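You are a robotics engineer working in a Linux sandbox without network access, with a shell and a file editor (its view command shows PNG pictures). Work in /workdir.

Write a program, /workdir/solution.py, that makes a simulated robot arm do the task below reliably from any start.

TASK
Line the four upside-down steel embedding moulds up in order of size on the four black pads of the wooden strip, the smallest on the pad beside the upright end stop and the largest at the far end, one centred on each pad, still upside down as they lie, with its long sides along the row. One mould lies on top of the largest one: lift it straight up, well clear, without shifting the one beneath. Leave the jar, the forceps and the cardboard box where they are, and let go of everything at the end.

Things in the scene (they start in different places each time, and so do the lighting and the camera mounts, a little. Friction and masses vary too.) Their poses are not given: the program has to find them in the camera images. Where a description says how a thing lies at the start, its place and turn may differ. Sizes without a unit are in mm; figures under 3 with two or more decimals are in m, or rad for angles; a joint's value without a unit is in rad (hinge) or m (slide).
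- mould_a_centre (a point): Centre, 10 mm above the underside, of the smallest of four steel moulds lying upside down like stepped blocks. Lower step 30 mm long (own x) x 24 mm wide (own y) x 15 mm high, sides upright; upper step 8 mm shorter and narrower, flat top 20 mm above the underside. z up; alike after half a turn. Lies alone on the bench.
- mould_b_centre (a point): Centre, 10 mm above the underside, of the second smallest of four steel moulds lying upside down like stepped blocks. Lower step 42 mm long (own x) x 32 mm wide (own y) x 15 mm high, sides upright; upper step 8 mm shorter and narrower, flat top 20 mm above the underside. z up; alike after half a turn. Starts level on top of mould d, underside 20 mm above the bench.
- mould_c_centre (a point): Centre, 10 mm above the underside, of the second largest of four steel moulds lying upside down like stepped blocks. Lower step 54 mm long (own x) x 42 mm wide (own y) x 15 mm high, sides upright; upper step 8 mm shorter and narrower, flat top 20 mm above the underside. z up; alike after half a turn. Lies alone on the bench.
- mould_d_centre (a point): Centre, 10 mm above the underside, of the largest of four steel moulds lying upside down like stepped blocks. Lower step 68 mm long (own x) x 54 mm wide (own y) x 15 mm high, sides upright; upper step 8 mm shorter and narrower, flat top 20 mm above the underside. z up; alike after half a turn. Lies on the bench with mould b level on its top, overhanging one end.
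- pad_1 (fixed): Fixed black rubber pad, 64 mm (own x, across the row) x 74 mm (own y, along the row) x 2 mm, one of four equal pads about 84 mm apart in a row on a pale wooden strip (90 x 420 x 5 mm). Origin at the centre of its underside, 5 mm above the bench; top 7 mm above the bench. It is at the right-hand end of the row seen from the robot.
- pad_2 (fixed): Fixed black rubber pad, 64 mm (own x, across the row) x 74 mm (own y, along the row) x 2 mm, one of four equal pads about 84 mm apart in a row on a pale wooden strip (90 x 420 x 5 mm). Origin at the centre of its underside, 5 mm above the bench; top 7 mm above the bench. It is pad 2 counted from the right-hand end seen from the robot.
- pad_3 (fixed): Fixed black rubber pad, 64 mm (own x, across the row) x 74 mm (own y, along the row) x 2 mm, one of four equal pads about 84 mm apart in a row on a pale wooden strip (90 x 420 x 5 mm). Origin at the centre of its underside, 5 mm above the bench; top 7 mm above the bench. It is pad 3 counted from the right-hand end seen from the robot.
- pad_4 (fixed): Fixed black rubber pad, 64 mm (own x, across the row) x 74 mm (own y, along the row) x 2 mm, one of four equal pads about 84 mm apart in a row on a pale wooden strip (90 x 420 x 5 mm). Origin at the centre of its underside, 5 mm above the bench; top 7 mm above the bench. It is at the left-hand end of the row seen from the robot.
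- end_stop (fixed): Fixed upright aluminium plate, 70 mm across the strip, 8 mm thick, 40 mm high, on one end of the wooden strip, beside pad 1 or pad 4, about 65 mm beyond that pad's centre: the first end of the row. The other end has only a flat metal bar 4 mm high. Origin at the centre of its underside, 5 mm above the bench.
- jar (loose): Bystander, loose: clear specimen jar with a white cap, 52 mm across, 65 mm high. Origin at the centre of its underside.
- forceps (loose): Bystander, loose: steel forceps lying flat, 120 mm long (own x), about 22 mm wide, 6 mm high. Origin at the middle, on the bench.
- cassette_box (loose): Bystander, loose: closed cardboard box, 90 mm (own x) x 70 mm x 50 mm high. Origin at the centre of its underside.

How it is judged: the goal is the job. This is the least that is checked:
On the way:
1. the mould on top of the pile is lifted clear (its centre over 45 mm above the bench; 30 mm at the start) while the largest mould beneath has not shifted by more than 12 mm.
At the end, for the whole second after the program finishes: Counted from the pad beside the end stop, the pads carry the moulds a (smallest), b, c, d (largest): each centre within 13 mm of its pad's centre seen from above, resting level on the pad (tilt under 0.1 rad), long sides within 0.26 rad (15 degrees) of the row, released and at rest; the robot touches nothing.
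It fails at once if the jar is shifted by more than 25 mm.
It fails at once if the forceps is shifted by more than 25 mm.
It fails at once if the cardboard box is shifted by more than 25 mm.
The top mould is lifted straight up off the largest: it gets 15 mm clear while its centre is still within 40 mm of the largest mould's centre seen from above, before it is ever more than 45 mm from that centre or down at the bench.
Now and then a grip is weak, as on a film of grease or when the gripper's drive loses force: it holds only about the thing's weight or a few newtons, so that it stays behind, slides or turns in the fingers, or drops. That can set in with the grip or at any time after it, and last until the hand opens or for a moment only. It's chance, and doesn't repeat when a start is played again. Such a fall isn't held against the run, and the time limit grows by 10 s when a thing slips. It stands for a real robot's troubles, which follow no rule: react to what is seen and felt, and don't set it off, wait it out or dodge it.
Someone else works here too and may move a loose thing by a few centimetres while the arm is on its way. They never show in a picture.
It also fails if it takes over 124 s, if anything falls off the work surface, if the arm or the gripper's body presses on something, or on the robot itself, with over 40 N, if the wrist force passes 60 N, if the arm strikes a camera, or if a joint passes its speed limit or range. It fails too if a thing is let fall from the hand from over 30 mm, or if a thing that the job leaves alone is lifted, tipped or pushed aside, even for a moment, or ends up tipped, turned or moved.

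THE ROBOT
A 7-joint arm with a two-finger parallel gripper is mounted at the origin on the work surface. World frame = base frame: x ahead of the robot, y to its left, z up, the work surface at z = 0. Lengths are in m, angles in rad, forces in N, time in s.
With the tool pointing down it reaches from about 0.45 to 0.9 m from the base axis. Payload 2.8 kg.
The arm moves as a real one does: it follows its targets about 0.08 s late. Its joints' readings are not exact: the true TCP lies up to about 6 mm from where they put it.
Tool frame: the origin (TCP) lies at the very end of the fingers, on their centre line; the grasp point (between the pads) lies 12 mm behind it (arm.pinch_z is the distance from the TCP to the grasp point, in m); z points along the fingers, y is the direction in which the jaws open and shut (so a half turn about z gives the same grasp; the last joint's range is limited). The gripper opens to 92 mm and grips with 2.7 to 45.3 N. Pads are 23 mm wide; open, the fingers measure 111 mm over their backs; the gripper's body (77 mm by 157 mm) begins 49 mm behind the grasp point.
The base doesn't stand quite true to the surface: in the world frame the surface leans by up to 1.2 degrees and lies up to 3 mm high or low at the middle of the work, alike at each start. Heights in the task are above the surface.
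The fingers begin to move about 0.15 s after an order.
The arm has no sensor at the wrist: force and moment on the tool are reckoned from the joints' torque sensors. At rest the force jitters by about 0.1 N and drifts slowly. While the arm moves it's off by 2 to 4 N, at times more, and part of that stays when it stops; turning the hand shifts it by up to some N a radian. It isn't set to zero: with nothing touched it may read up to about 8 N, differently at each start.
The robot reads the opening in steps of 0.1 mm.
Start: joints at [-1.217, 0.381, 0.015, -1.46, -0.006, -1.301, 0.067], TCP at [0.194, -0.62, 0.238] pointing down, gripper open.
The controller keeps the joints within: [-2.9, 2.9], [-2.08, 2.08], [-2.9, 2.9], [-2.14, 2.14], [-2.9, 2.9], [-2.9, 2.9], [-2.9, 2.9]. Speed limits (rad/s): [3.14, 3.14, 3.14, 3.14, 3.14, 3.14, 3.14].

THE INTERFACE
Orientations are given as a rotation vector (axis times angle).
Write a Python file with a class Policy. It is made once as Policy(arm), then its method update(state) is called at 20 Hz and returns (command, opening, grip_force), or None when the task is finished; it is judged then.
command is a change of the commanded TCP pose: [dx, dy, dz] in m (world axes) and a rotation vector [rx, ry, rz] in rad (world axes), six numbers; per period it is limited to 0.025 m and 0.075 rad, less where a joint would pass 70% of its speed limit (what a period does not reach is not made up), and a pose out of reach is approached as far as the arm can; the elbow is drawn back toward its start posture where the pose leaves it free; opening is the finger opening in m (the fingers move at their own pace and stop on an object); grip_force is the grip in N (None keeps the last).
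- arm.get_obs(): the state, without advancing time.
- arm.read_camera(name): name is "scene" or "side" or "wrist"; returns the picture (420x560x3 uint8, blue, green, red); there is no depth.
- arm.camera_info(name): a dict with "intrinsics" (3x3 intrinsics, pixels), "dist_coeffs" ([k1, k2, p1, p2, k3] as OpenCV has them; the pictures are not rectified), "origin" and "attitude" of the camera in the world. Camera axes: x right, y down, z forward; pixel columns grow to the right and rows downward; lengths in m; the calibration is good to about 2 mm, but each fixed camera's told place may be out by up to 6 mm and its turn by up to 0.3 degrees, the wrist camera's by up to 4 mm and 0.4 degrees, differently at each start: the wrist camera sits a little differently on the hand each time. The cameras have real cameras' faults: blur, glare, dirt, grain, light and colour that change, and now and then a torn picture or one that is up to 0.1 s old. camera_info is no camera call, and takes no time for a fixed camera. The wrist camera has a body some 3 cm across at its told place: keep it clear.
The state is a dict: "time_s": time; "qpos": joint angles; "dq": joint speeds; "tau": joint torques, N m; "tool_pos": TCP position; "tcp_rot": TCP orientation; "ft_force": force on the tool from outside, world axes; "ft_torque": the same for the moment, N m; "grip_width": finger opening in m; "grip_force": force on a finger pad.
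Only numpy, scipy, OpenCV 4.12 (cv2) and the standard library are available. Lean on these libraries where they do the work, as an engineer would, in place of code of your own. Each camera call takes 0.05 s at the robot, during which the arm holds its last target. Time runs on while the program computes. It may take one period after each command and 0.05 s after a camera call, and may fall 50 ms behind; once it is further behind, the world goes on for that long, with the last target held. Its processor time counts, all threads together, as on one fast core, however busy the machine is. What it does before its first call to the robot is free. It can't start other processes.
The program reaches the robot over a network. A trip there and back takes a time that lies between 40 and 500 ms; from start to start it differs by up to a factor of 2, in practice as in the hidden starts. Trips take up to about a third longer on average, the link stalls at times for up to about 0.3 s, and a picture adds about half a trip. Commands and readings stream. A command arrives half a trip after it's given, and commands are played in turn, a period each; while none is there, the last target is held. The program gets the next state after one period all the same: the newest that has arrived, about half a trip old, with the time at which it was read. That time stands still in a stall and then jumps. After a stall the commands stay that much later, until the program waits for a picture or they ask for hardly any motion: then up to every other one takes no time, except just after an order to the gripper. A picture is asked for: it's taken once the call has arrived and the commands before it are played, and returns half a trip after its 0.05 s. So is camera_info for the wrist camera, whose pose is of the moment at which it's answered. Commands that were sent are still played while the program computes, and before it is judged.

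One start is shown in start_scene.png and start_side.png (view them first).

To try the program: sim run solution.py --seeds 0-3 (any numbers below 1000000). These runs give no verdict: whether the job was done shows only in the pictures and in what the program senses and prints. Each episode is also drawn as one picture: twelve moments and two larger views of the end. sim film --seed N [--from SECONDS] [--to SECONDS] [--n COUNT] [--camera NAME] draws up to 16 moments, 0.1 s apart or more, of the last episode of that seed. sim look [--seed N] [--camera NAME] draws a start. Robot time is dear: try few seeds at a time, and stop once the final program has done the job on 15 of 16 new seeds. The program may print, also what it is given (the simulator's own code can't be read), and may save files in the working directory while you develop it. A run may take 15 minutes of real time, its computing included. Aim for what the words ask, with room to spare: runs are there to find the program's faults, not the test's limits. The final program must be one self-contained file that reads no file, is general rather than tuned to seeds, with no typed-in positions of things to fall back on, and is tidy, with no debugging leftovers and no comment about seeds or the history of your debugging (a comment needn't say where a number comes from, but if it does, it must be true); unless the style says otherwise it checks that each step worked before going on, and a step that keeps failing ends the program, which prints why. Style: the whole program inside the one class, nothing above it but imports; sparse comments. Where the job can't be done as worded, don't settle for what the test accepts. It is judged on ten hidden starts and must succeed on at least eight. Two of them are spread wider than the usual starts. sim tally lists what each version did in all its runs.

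View /workdir/start_scene.png

View /workdir/start_side.png

```bash
cd /workdir; ls -la; sim --help; sim run --help; sim look --help; sim film --help; nproc; python3 -V
```

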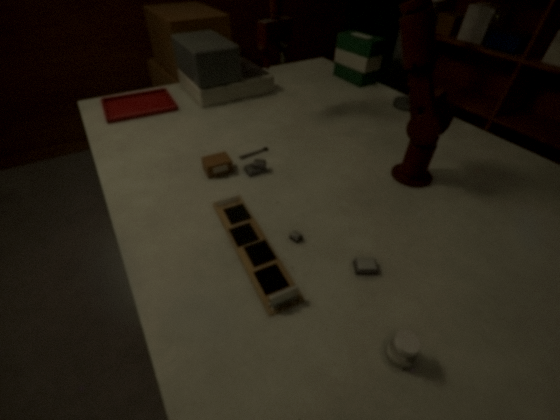

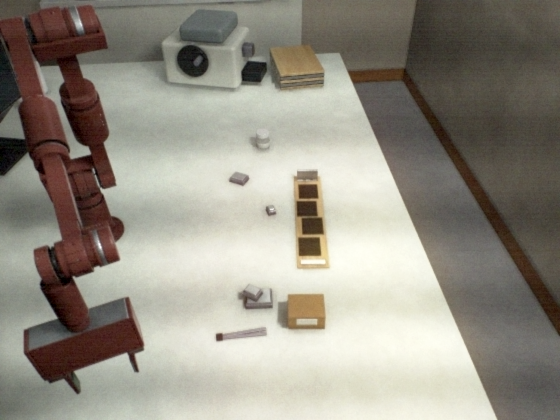

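```text
total 592
drwxr-xr-x  3 agent agent   4096 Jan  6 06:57 .
drwxr-xr-x 23 root  root    4096 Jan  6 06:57 ..
drwxr-xr-x  2 agent agent   4096 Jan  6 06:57 pics
-rw-r--r--  1 agent agent 265101 Jan  1  1970 start_scene.png
-rw-r--r--  1 agent agent 324649 Jan  1  1970 start_side.png
usage: sim [-h] {run,look,film,tally} ...

positional arguments:
  {run,look,film,tally}

options:
  -h, --help            show this help message and exit
usage: sim run [-h] [--seeds SEEDS] [--film] program

positional arguments:
  program

options:
  -h, --help     show this help message and exit
  --seeds SEEDS
  --film
usage: sim look [-h] [--seed SEED] [--camera CAMERA]

options:
  -h, --help       show this help message and exit
  --seed SEED
  --camera CAMERA
usage: sim film [-h] [--seed SEED] [--from START] [--to STOP] [--n N]
                [--camera CAMERA]

options:
  -h, --help       show this help message and exit
  --seed SEED
  --from START
  --to STOP
  --n N
  --camera CAMERA
4
Python 3.13.15
```

```bash
cd /workdir; for s in 0 1 2 3 4 5; do sim look --seed $s; done; sim look --seed 0 --camera wrist; ls pics; python3 -c "import cv2,scipy,numpy;print(cv2.__version__,scipy.__version__,numpy.__version__)"; pip list 2>/dev/null
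```

```text
picture: /workdir/pics/look_1.png
picture: /workdir/pics/look_2.png
picture: /workdir/pics/look_3.png
picture: /workdir/pics/look_4.png
picture: /workdir/pics/look_5.png
picture: /workdir/pics/look_6.png
picture: /workdir/pics/look_7.png
look_1.png
look_2.png
look_3.png
look_4.png
look_5.png
look_6.png
look_7.png
4.12.0 1.16.1 2.3.5
```

```bash
cd /workdir; python3 -c "
import cv2,numpy as np
I=[cv2.imread(f'pics/look_{i}.png') for i in range(1,8)]
print([i.shape for i in I])
"
```

View /workdir/pics/look_1.png

View /workdir/pics/look_7.png

```text
[(420, 560, 3), (420, 560, 3), (420, 560, 3), (420, 560, 3), (420, 560, 3), (420, 560, 3), (420, 560, 3)]
```

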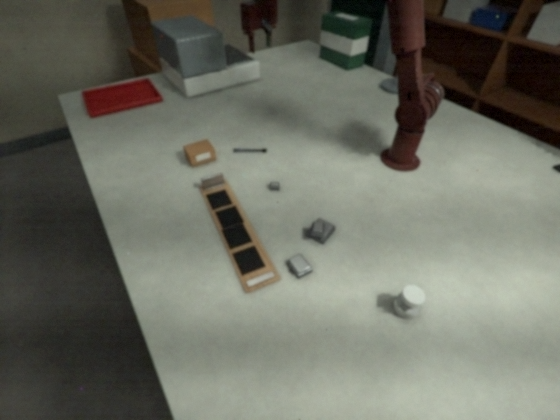

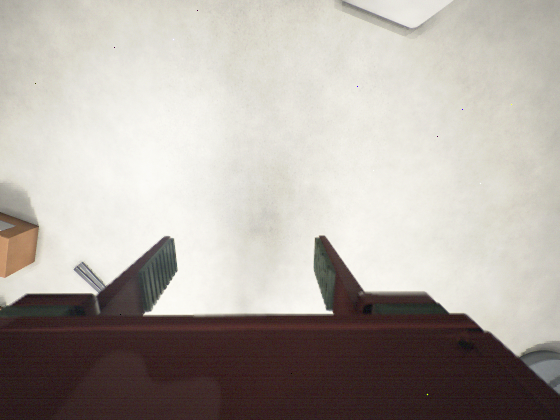

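```bash
cd /workdir; python3 -c "
import cv2,numpy as np
I=[cv2.imread(f'pics/look_{i}.png') for i in range(1,7)]
cv2.imwrite('m.png',np.vstack([np.hstack(I[:3]),np.hstack(I[3:])]))
"
mkdir -p dev data
cat > dev/probe.py <<'E'
import numpy as np, cv2, pickle, time
from scipy.spatial.transform import Rotation as R
class Policy:
    def __init__(s,arm):
        s.arm=arm; s.n=0
        print([a for a in dir(arm) if not a.startswith('_')], arm.pinch_z)
        st=arm.get_obs(); print(st)
        np.set_printoptions(precision=4,suppress=True)
        print(R.from_rotvec(st['tcp_rot']).as_matrix())
        for c in ('scene','side','wrist'):
            i=arm.camera_info(c); print(c,i, arm.get_obs()['time_s'])
            im=arm.read_camera(c); print(arm.get_obs()['time_s'])
        Rt=R.from_rotvec(st['tcp_rot'])
        print(Rt.inv().apply(np.array(i['origin'])-st['tool_pos']), (Rt.inv()*R.from_rotvec(i['attitude'])).as_matrix())
    def update(s,st):
        s.n+=1
        print(s.n,st['time_s'],st['tool_pos'],st['grip_width'])
        if s.n>25: return None
        return np.array([0,0,0.005 if s.n<10 else 0,0,0,0]),0.05,None
E
sim run dev/probe.py --seeds 0
```

View /workdir/m.png

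```text
seed 0: ran (3.13 s)
  peaks (forces smoothed over 0.04 s; joint_speed as a share of its limit): {'wrist_N': 0.9, 'joint_speed': 0.08}
  printed:
    ['Unreachable', 'camera_info', 'get_obs', 'pinch_z', 'read_camera'] 0.0115
    {'time_s': 0.0, 'qpos': array([-1.21843557,  0.38090659,  0.01763666, -1.46254748, -0.00309293,
           -1.30082798,  0.06735496]), 'dq': array([-1.48189253e-03, -9.57031531e-04, -1.14057095e-03,  2.60971552e-06,
            8.37580410e-04,  2.53821281e-03,  1.61179133e-04]), 'tau': array([ -1.27213461, -26.43052458,  -2.18315477,  11.34566168,
            -1.09822454,   0.03455552,   0.08951675]), 'tool_pos': array([ 0.19439393, -0.61914998,  0.23704614]), 'tcp_rot': array([-2.52696028e+00,  1.85910027e+00,  4.68101932e-04]), 'ft_force': array([ 1.60609372,  1.52412402, -2.45321618]), 'ft_torque': array([ 0.24821081, -0.15492757,  0.06441375]), 'grip_force': 0.0, 'grip_width': 0.09150900000000001}
    [[ 0.2976 -0.9547  0.0024]
     [-0.9547 -0.2976  0.0037]
     [-0.0029 -0.0034 -1.    ]]
    scene {'intrinsics': array([[306.32,   0.  , 278.45],
           [  0.  , 306.32, 210.13],
           [  0.  ,   0.  ,   1.  ]]), 'dist_coeffs': array([0., 0., 0., 0., 0.]), 'origin': array([0.8666, 0.4969, 0.6525]), 'attitude': array([-0.7777, -2.5895,  1.0514])} 0.0
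    0.1083
    side {'intrinsics': array([[472.15,   0.  , 279.5 ],
           [  0.  , 472.15, 209.5 ],
           [  0.  ,   0.  ,   1.  ]]), 'dist_coeffs': array([0., 0., 0., 0., 0.]), 'origin': array([ 0.4763, -1.1007,  0.948 ]), 'attitude': array([-2.2579,  0.0654, -0.0259])} 0.1083
    0.25
    wrist {'intrinsics': array([[234.325,   0.   , 269.49 ],
           [  0.   , 251.055, 201.135],
           [  0.   ,   0.   ,   1.   ]]), 'dist_coeffs': array([0., 0., 0., 0., 0.]), 'origin': array([ 0.1988, -0.6929,  0.3797]), 'attitude': array([ 0.462 , -3.0385, -0.4246])} 0.3667
    0.5083
    [ 0.0713  0.0173 -0.143 ] [[-0.0008 -0.9626 -0.271 ]
     [ 1.     -0.001   0.0005]
     [-0.0008 -0.271   0.9626]]
    1 0.5083 [ 0.1944 -0.6191  0.2371] 0.09150900000000001
    2 0.5583 [ 0.1944 -0.6191  0.2371] 0.09150900000000001
    3 0.6083 [ 0.1943 -0.619   0.2371] 0.09150900000000001
    4 0.6583 [ 0.1939 -0.6178  0.2385] 0.09150900000000001
    5 0.7 [ 0.1935 -0.6171  0.2421] 0.09150900000000001
    6 0.7583 [ 0.1934 -0.6177  0.2488] 0.08742000000000001
    7 0.8083 [ 0.1936 -0.6187  0.2546] 0.07755000000000001
    8 0.8583 [ 0.1938 -0.6197  0.2601] 0.065847
    9 0.9 [ 0.194  -0.6204  0.2646] 0.056823000000000005
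    10 0.9583 [ 0.1939 -0.6204  0.2707] 0.052029000000000006
    11 1.0 [ 0.1939 -0.6203  0.2749] 0.050901
    12 1.0583 [ 0.1939 -0.6203  0.2807] 0.050196000000000005
    13 1.1083 [ 0.194  -0.6205  0.2837] 0.050055
    14 1.15 [ 0.194  -0.6205  0.2842] 0.050055
    15 1.2083 [ 0.194  -0.6203  0.2841] 0.050055
    16 1.2583 [ 0.194  -0.6202  0.2841] 0.050055
    17 1.3 [ 0.194  -0.6202  0.2841] 0.050055
    18 1.35 [ 0.1939 -0.6203  0.2841] 0.050055
    19 1.4083 [ 0.1939 -0.6203  0.2841] 0.050055
    20 1.4583 [ 0.1939 -0.6203  0.2841] 0.050055
    21 1.5 [ 0.1938 -0.6203  0.2841] 0.050055
    22 1.55 [ 0.1938 -0.6203  0.2841] 0.050055
    23 1.6083 [ 0.1938 -0.6203  0.2841] 0.050055
    24 1.6583 [ 0.1938 -0.6203  0.2841] 0.050055
    25 1.7083 [ 0.1938 -0.6204  0.2841] 0.050055
    26 1.7583 [ 0.1938 -0.6204  0.2841] 0.050055
seed 0 drawn, picture: /workdir/pics/film_1_0.png
1 run
```

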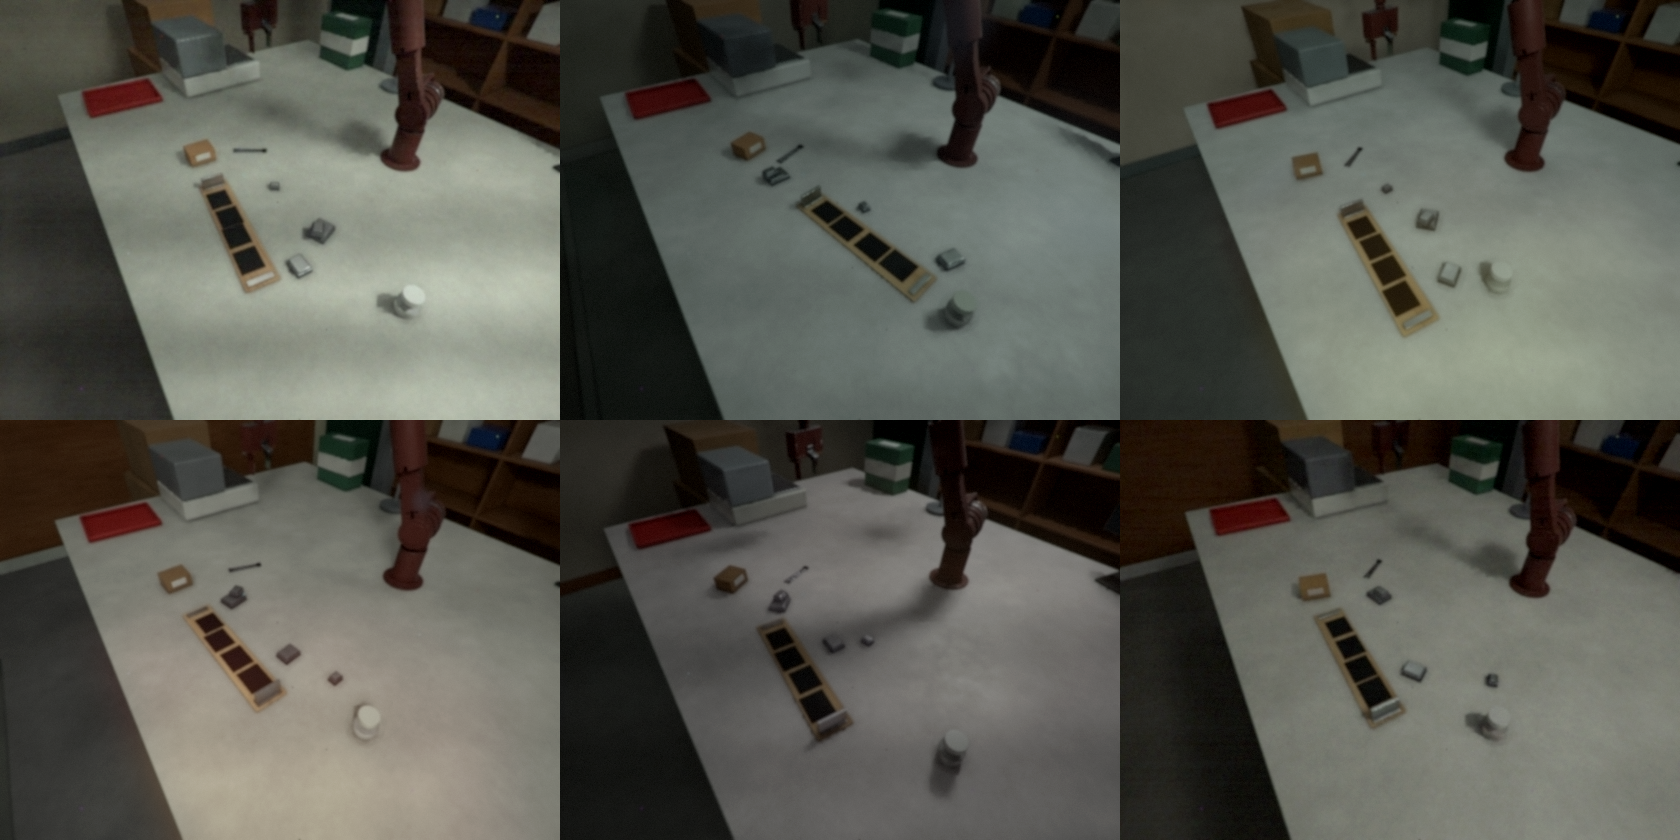

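```bash
cd /workdir; cat > dev/collect.py <<'E'
import numpy as np, cv2, pickle, time, os
from scipy.spatial.transform import Rotation as R
class Policy:
    def __init__(s,arm):
        s.arm=arm; st=arm.get_obs(); s.st=st
        s.p=np.array(st['tool_pos']); s.r=R.from_rotvec(st['tcp_rot']); s.g=s.run(); s.shots=[]; s.log=[]
    def update(s,st):
        s.st=st; s.log.append((st,s.p.copy()))
        return next(s.g,None)
    def move(s,p,yaw,v=0.3):
        r=R.from_euler('z',yaw)*R.from_euler('x',np.pi)
        d=np.array(p)-s.p; w=(r*s.r.inv()).as_rotvec()
        n=int(max(np.linalg.norm(d)/v*1.5,np.linalg.norm(w)/1.3*1.5,0.4)/0.05)+1
        u=np.linspace(0,1,n+1); u=np.diff(u*u*(3-2*u))
        for k in u:
            s.p=s.p+d*k
            yield np.r_[d*k,w*k],0.092,None
        s.r=r
        for k in range(6): yield np.zeros(6),0.092,None
    def shot(s,c):
        im=s.arm.read_camera(c); i=s.arm.camera_info(c); st=s.arm.get_obs()
        s.shots.append(dict(cam=c,im=im,info=i,st=st,cmd=s.p.copy()))
        print(c,round(st['time_s'],2),(st['tool_pos']-s.p).round(4),st['ft_force'].round(1))
    def run(s):
        s.shot('scene'); s.shot('side')
        for p in [(0.58,-0.22,0.27),(0.58,0.0,0.27),(0.58,0.2,0.27),(0.55,0.2,0.11),(0.55,0.05,0.11),(0.55,-0.1,0.11),(0.55,-0.25,0.11)]:
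            yield from s.move(p,0); s.shot('wrist')
        n=len(os.listdir('/workdir/data'))
        pickle.dump((s.shots,s.log),open(f'/workdir/data/c{time.time():.0f}_{os.getpid()}.pkl','wb'))
E
sim run dev/collect.py --seeds 0-3; ls data
```

```text
seed 0: ran (13.4 s)
  peaks (forces smoothed over 0.04 s; joint_speed as a share of its limit): {'wrist_N': 1.95, 'joint_speed': 0.18}
  printed:
    scene 0.11 [-0.  0.  0.] [ 1.7  1.5 -2.4]
    side 0.25 [-0.  0.  0.] [ 1.5  1.2 -2.4]
    wrist 3.61 [-0.0019 -0.0031  0.0014] [-6.8 -1.1 -4. ]
    wrist 5.22 [-0.0021 -0.0016  0.0015] [-6.4 -2.1 -2.2]
    wrist 6.79 [-0.0004 -0.0014  0.0015] [-6.7 -0.6 -3.2]
    wrist 8.13 [-0.0006 -0.0013  0.0012] [-4.8 -0.8 -2.8]
    wrist 9.44 [-0.0005 -0.0002  0.0013] [-6.3 -1.2 -3.4]
    wrist 10.75 [-0.0005  0.0003  0.0015] [-6.1 -0.8 -2.3]
    wrist 12.07 [0.0004 0.0008 0.0009] [-5.6 -1.9 -3.6]
seed 1: ran (13.4 s)
  peaks (forces smoothed over 0.04 s; joint_speed as a share of its limit): {'wrist_N': 1.91, 'joint_speed': 0.18}
  printed:
    scene 0.12 [-0.  0.  0.] [-0.1 -2.6 -0.7]
    side 0.25 [-0.  0.  0.] [-0.5 -2.6 -0.9]
    wrist 3.58 [-0.0019 -0.0032  0.0014] [ 2.4  4.5 -1.2]
    wrist 5.26 [-0.002  -0.0015  0.0015] [1.9 4.4 0.4]
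    wrist 6.82 [-0.0004 -0.0015  0.0015] [ 2.5  4.1 -0.2]
    wrist 8.17 [-0.0006 -0.0013  0.0012] [2.4 3.2 0.5]
    wrist 9.47 [-0.0005 -0.0002  0.0013] [ 2.1  2.7 -1.1]
    wrist 10.78 [-0.0005  0.0003  0.0014] [ 2.1  2.4 -0.8]
    wrist 12.07 [0.0005 0.0008 0.0009] [ 1.9  2.1 -0.3]
seed 2: ran (13.0 s)
  peaks (forces smoothed over 0.04 s; joint_speed as a share of its limit): {'wrist_N': 1.94, 'joint_speed': 0.18}; upsets: ['mould_a was moved 19 mm at 9.6 s']
  printed:
    scene 0.09 [-0.  0.  0.] [-0.2  0.  -2.6]
    side 0.21 [-0.  0.  0.] [-0.2 -0.4 -2.6]
    wrist 3.47 [-0.0019 -0.0033  0.0014] [ 0.8  0.5 -2. ]
    wrist 5.08 [-0.0022 -0.0016  0.0015] [ 0.3  1.7 -2.6]
    wrist 6.58 [-0.0004 -0.0016  0.0015] [-1.3  0.9 -3.2]
    wrist 7.9 [-0.0006 -0.0013  0.0012] [-0.8  0.8 -3.3]
    wrist 9.16 [-0.0005 -0.0001  0.0012] [-0.6  0.2 -2.7]
    wrist 10.42 [-0.0004  0.0004  0.0015] [-0.6  0.7 -2.6]
    wrist 11.68 [0.0006 0.001  0.0009] [-0.   0.6 -2.9]
seed 3: ran (13.05 s)
  peaks (forces smoothed over 0.04 s; joint_speed as a share of its limit): {'wrist_N': 1.93, 'joint_speed': 0.18}; upsets: ['mould_a was moved 25 mm at 5.6 s']
  printed:
    scene 0.09 [-0.  0.  0.] [0.9 0.5 1.6]
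    side 0.21 [-0.  0.  0.] [0.6 0.7 1.6]
    wrist 3.47 [-0.0019 -0.0033  0.0015] [-1.  -0.2 -0.3]
    wrist 5.08 [-0.0022 -0.0016  0.0015] [-0.   0.1 -0.7]
    wrist 6.59 [-0.0004 -0.0015  0.0015] [-0.5  1.1  1.3]
    wrist 7.95 [-0.0011 -0.0015  0.0011] [0.  0.3 0.3]
    wrist 9.21 [-0.0004 -0.0001  0.0011] [-1.7 -0.1  0.2]
    wrist 10.47 [-0.0004  0.0004  0.0015] [-2.5  0.3 -0.1]
    wrist 11.73 [0.0006 0.001  0.0009] [-1.3 -0.5 -0.8]
seed 0 drawn, picture: /workdir/pics/film_5_0.png
seed 1 drawn, picture: /workdir/pics/film_5_1.png
seed 2 drawn, picture: /workdir/pics/film_5_2.png
seed 3 drawn, picture: /workdir/pics/film_5_3.png
4 run
c1799218747_2084.pkl
c1799218747_2085.pkl
c1799218747_2086.pkl
c1799218747_2088.pkl
```

```bash
cd /workdir; python3 -c "
import cv2,numpy as np,pickle,glob
for k,f in enumerate(sorted(glob.glob('data/c*'))):
    S,_=pickle.load(open(f,'rb'))
    I=[s['im'] for s in S]
    cv2.imwrite(f'm{k}.png',np.vstack([np.hstack(I[:3]),np.hstack(I[3:6]),np.hstack(I[6:9])]))
"
```

View /workdir/m0.png

View /workdir/m1.png

View /workdir/m2.png

View /workdir/m3.png

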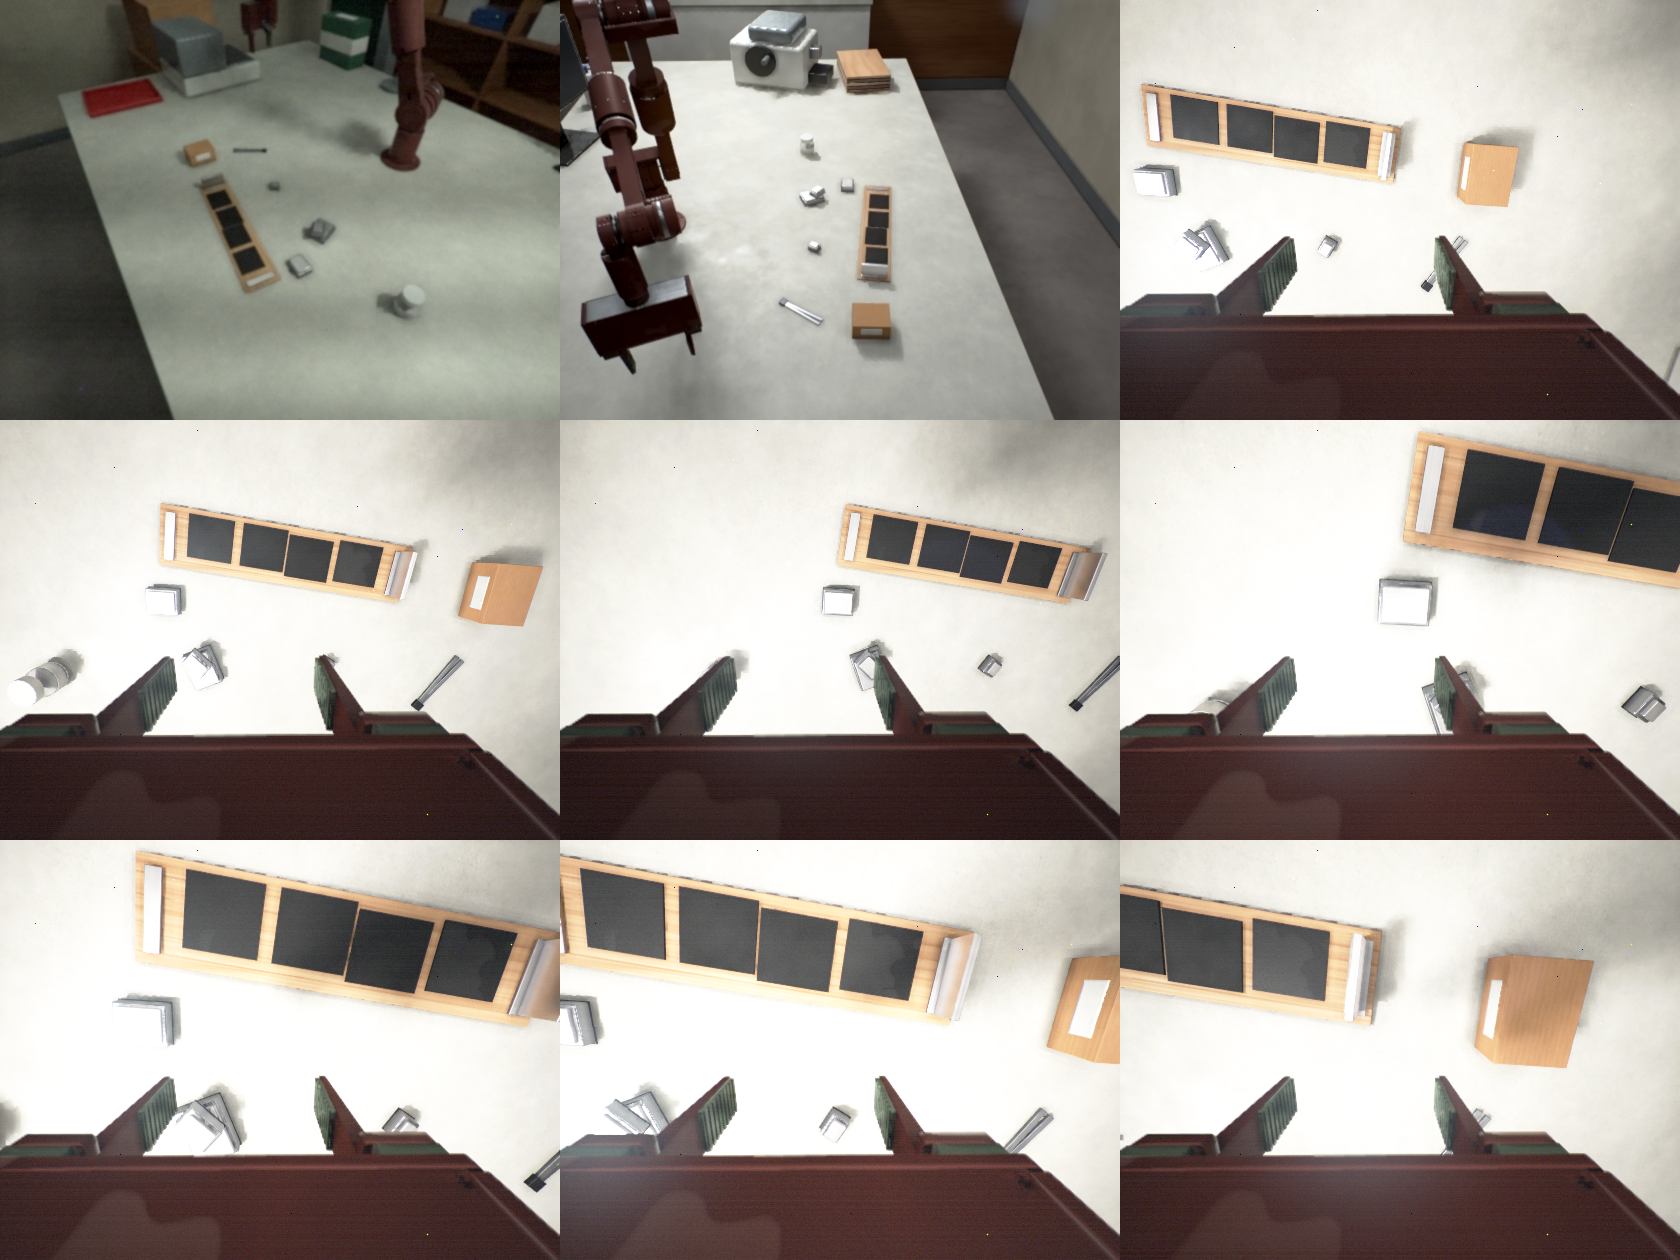

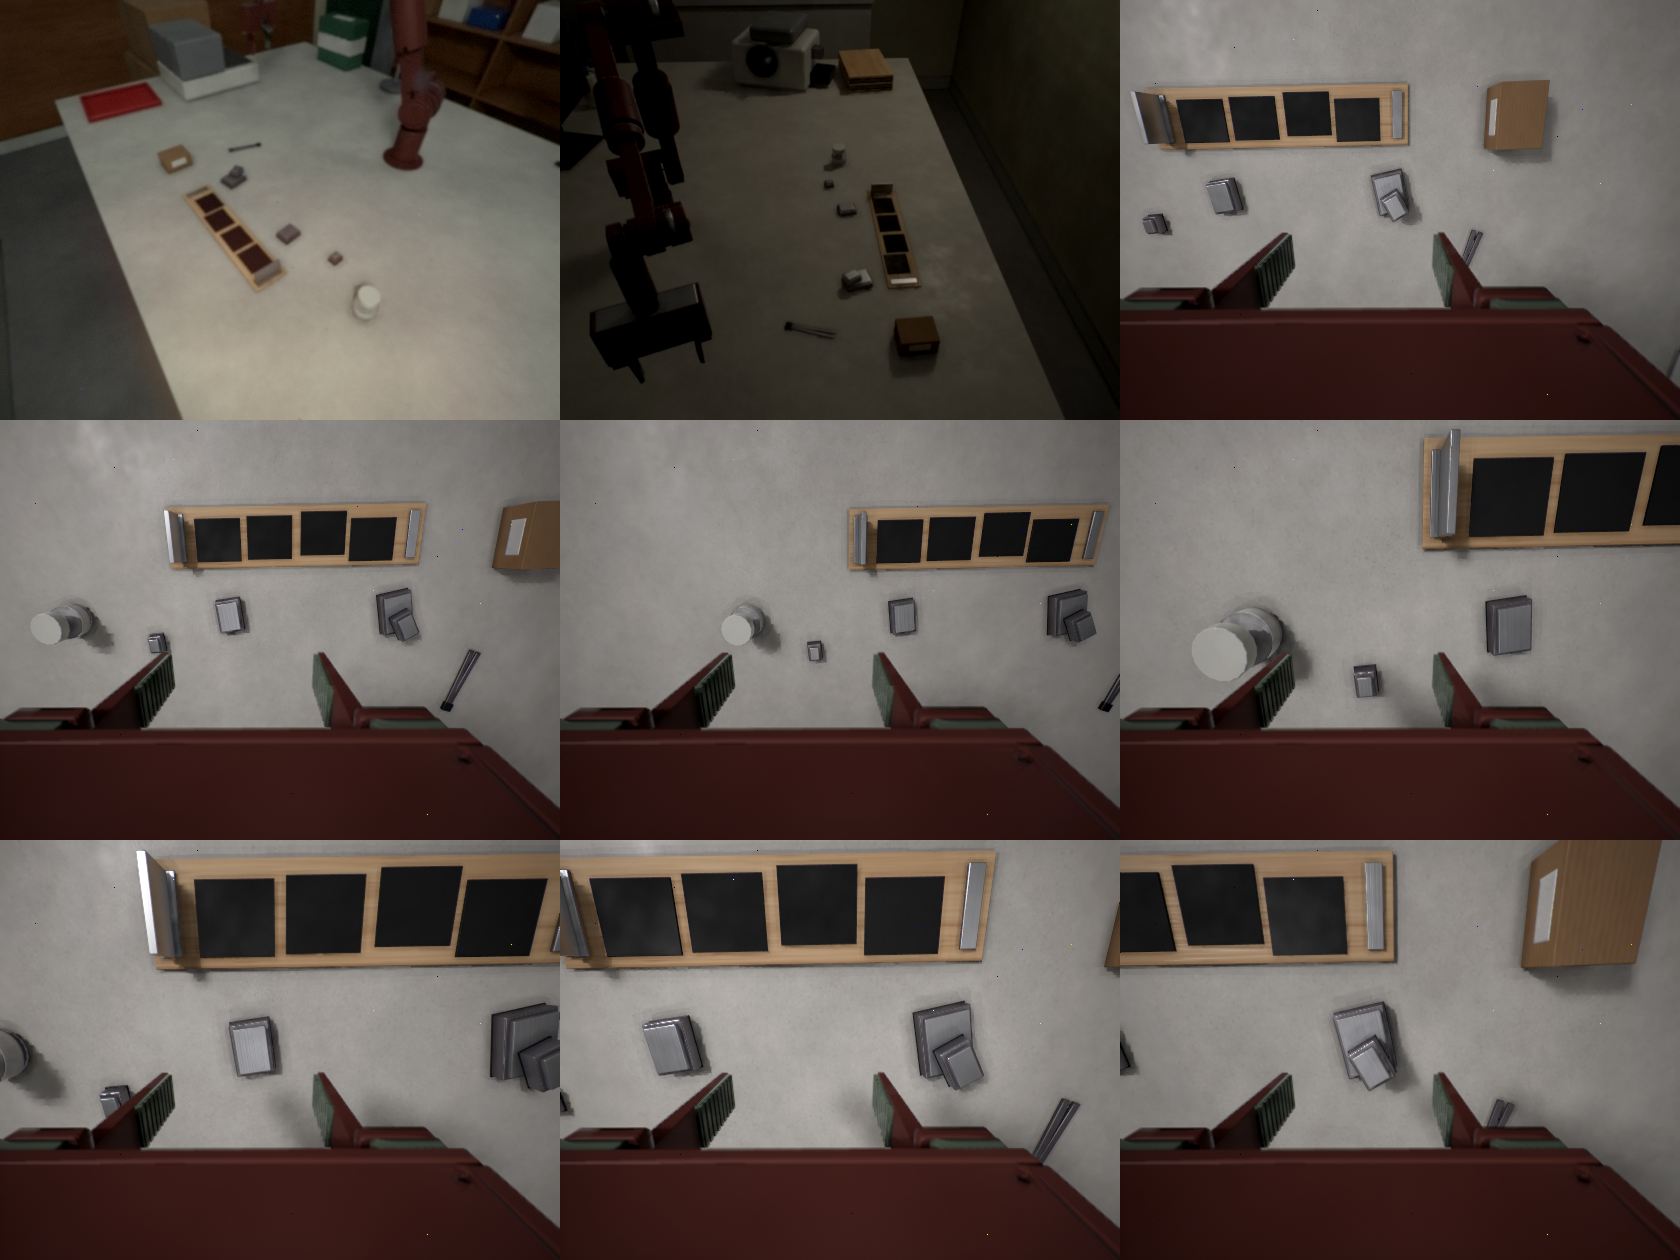

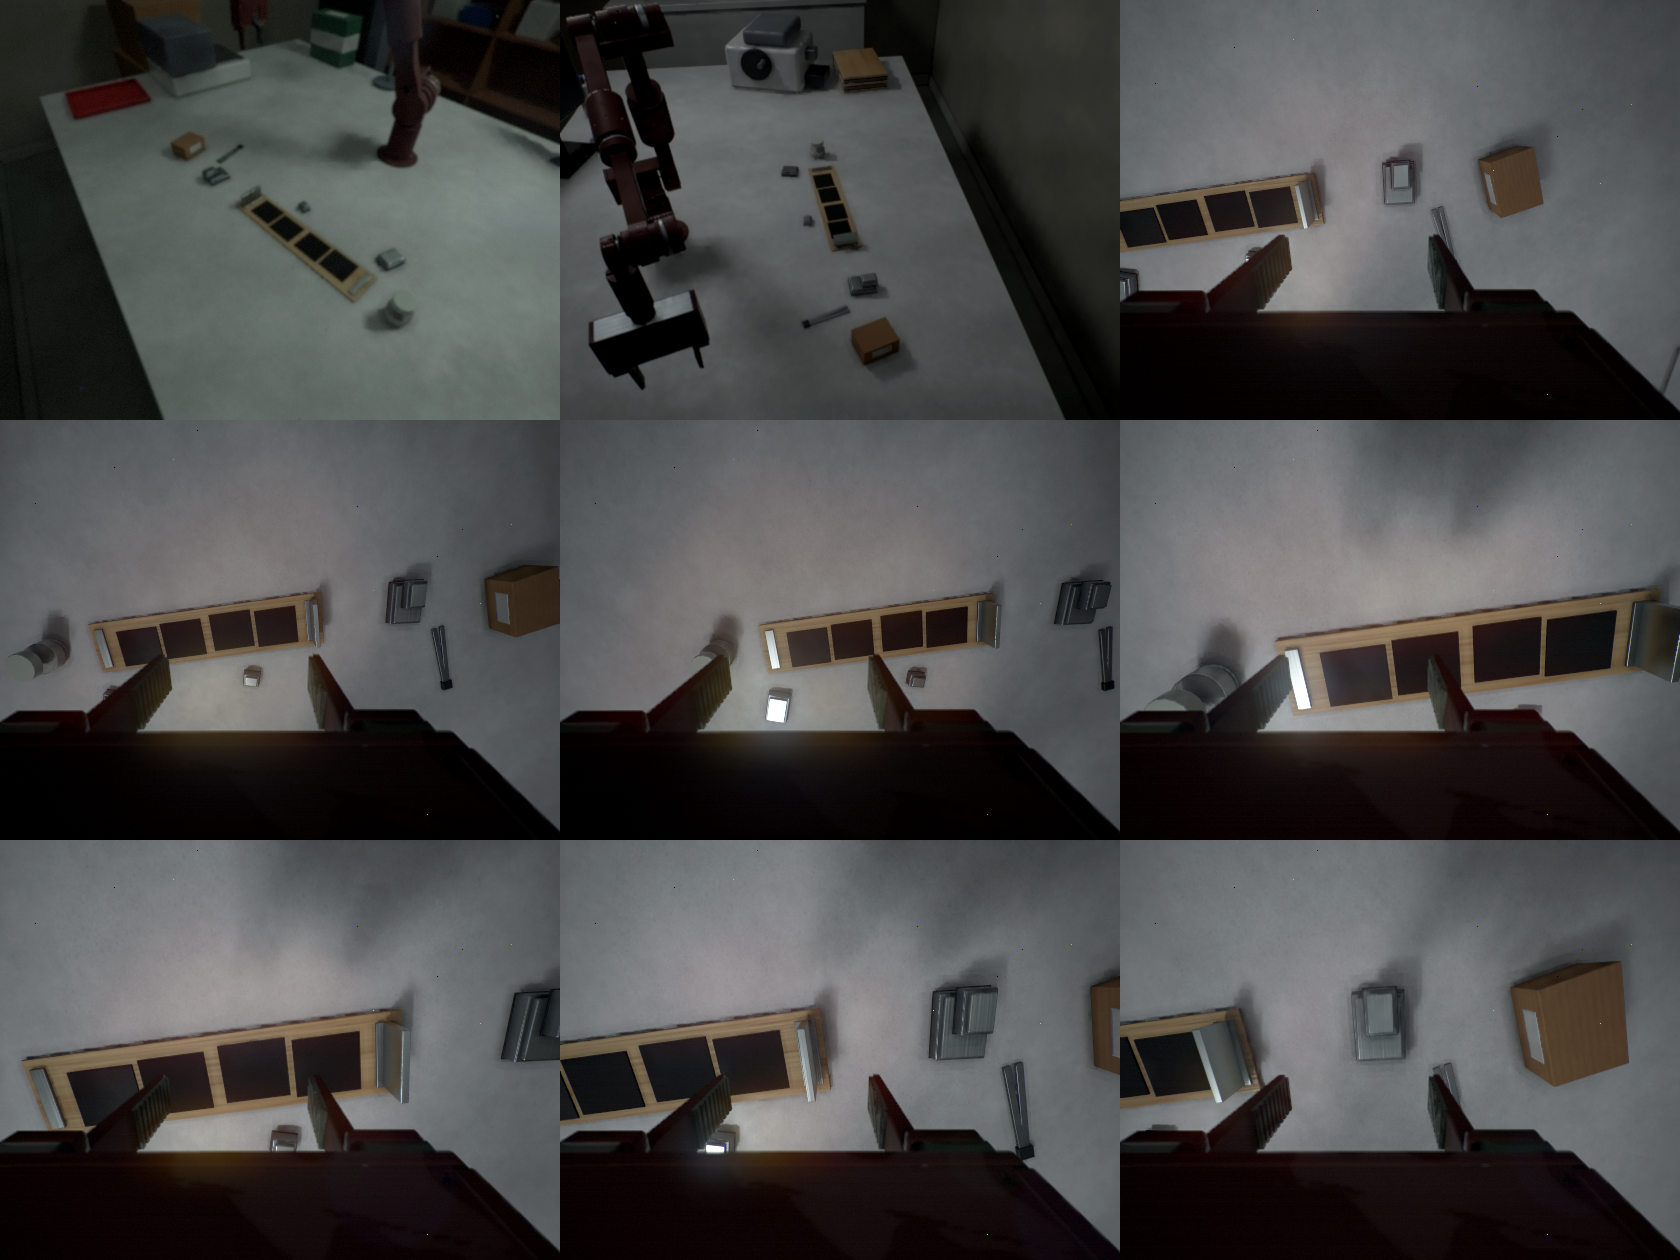

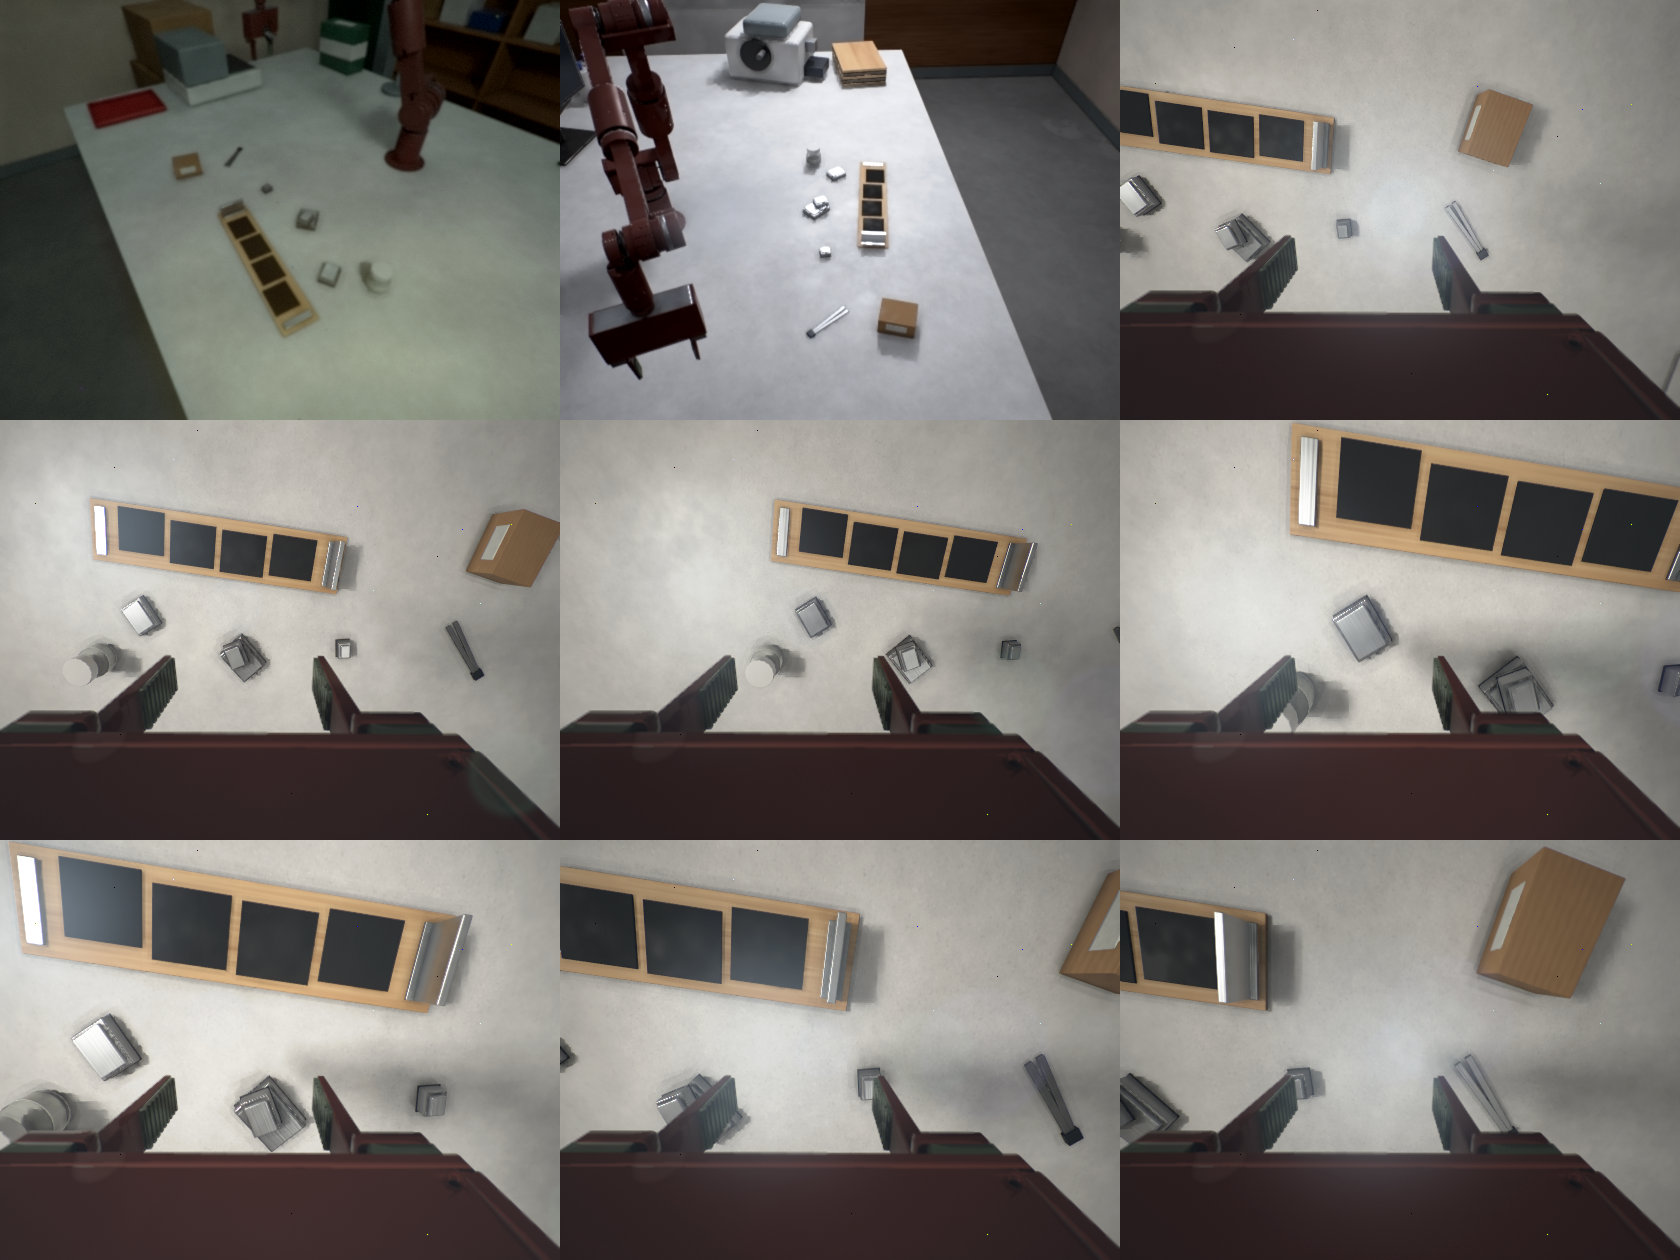

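```bash
cd /workdir; python3 -c "
import cv2,numpy as np
M=[cv2.imread(f'm{k}.png') for k in range(4)]
C=[(0,1405,600),(0,205,1120),(0,835,1122),(0,205,665),(1,1365,1045),(1,1365,680),(1,1508,625),(1,945,1045),(2,1378,1025),(2,962,1022),(2,778,705),(2,252,676),(3,270,1110),(3,1362,628),(3,910,658),(3,1345,228)]
T=[cv2.resize(M[k][y-50:y+50,x-50:x+50],None,fx=4,fy=4,interpolation=cv2.INTER_CUBIC) for k,x,y in C]
cv2.imwrite('m.png',np.vstack([np.hstack(T[i:i+4]) for i in range(0,16,4)]))
"
```

View /workdir/m.png

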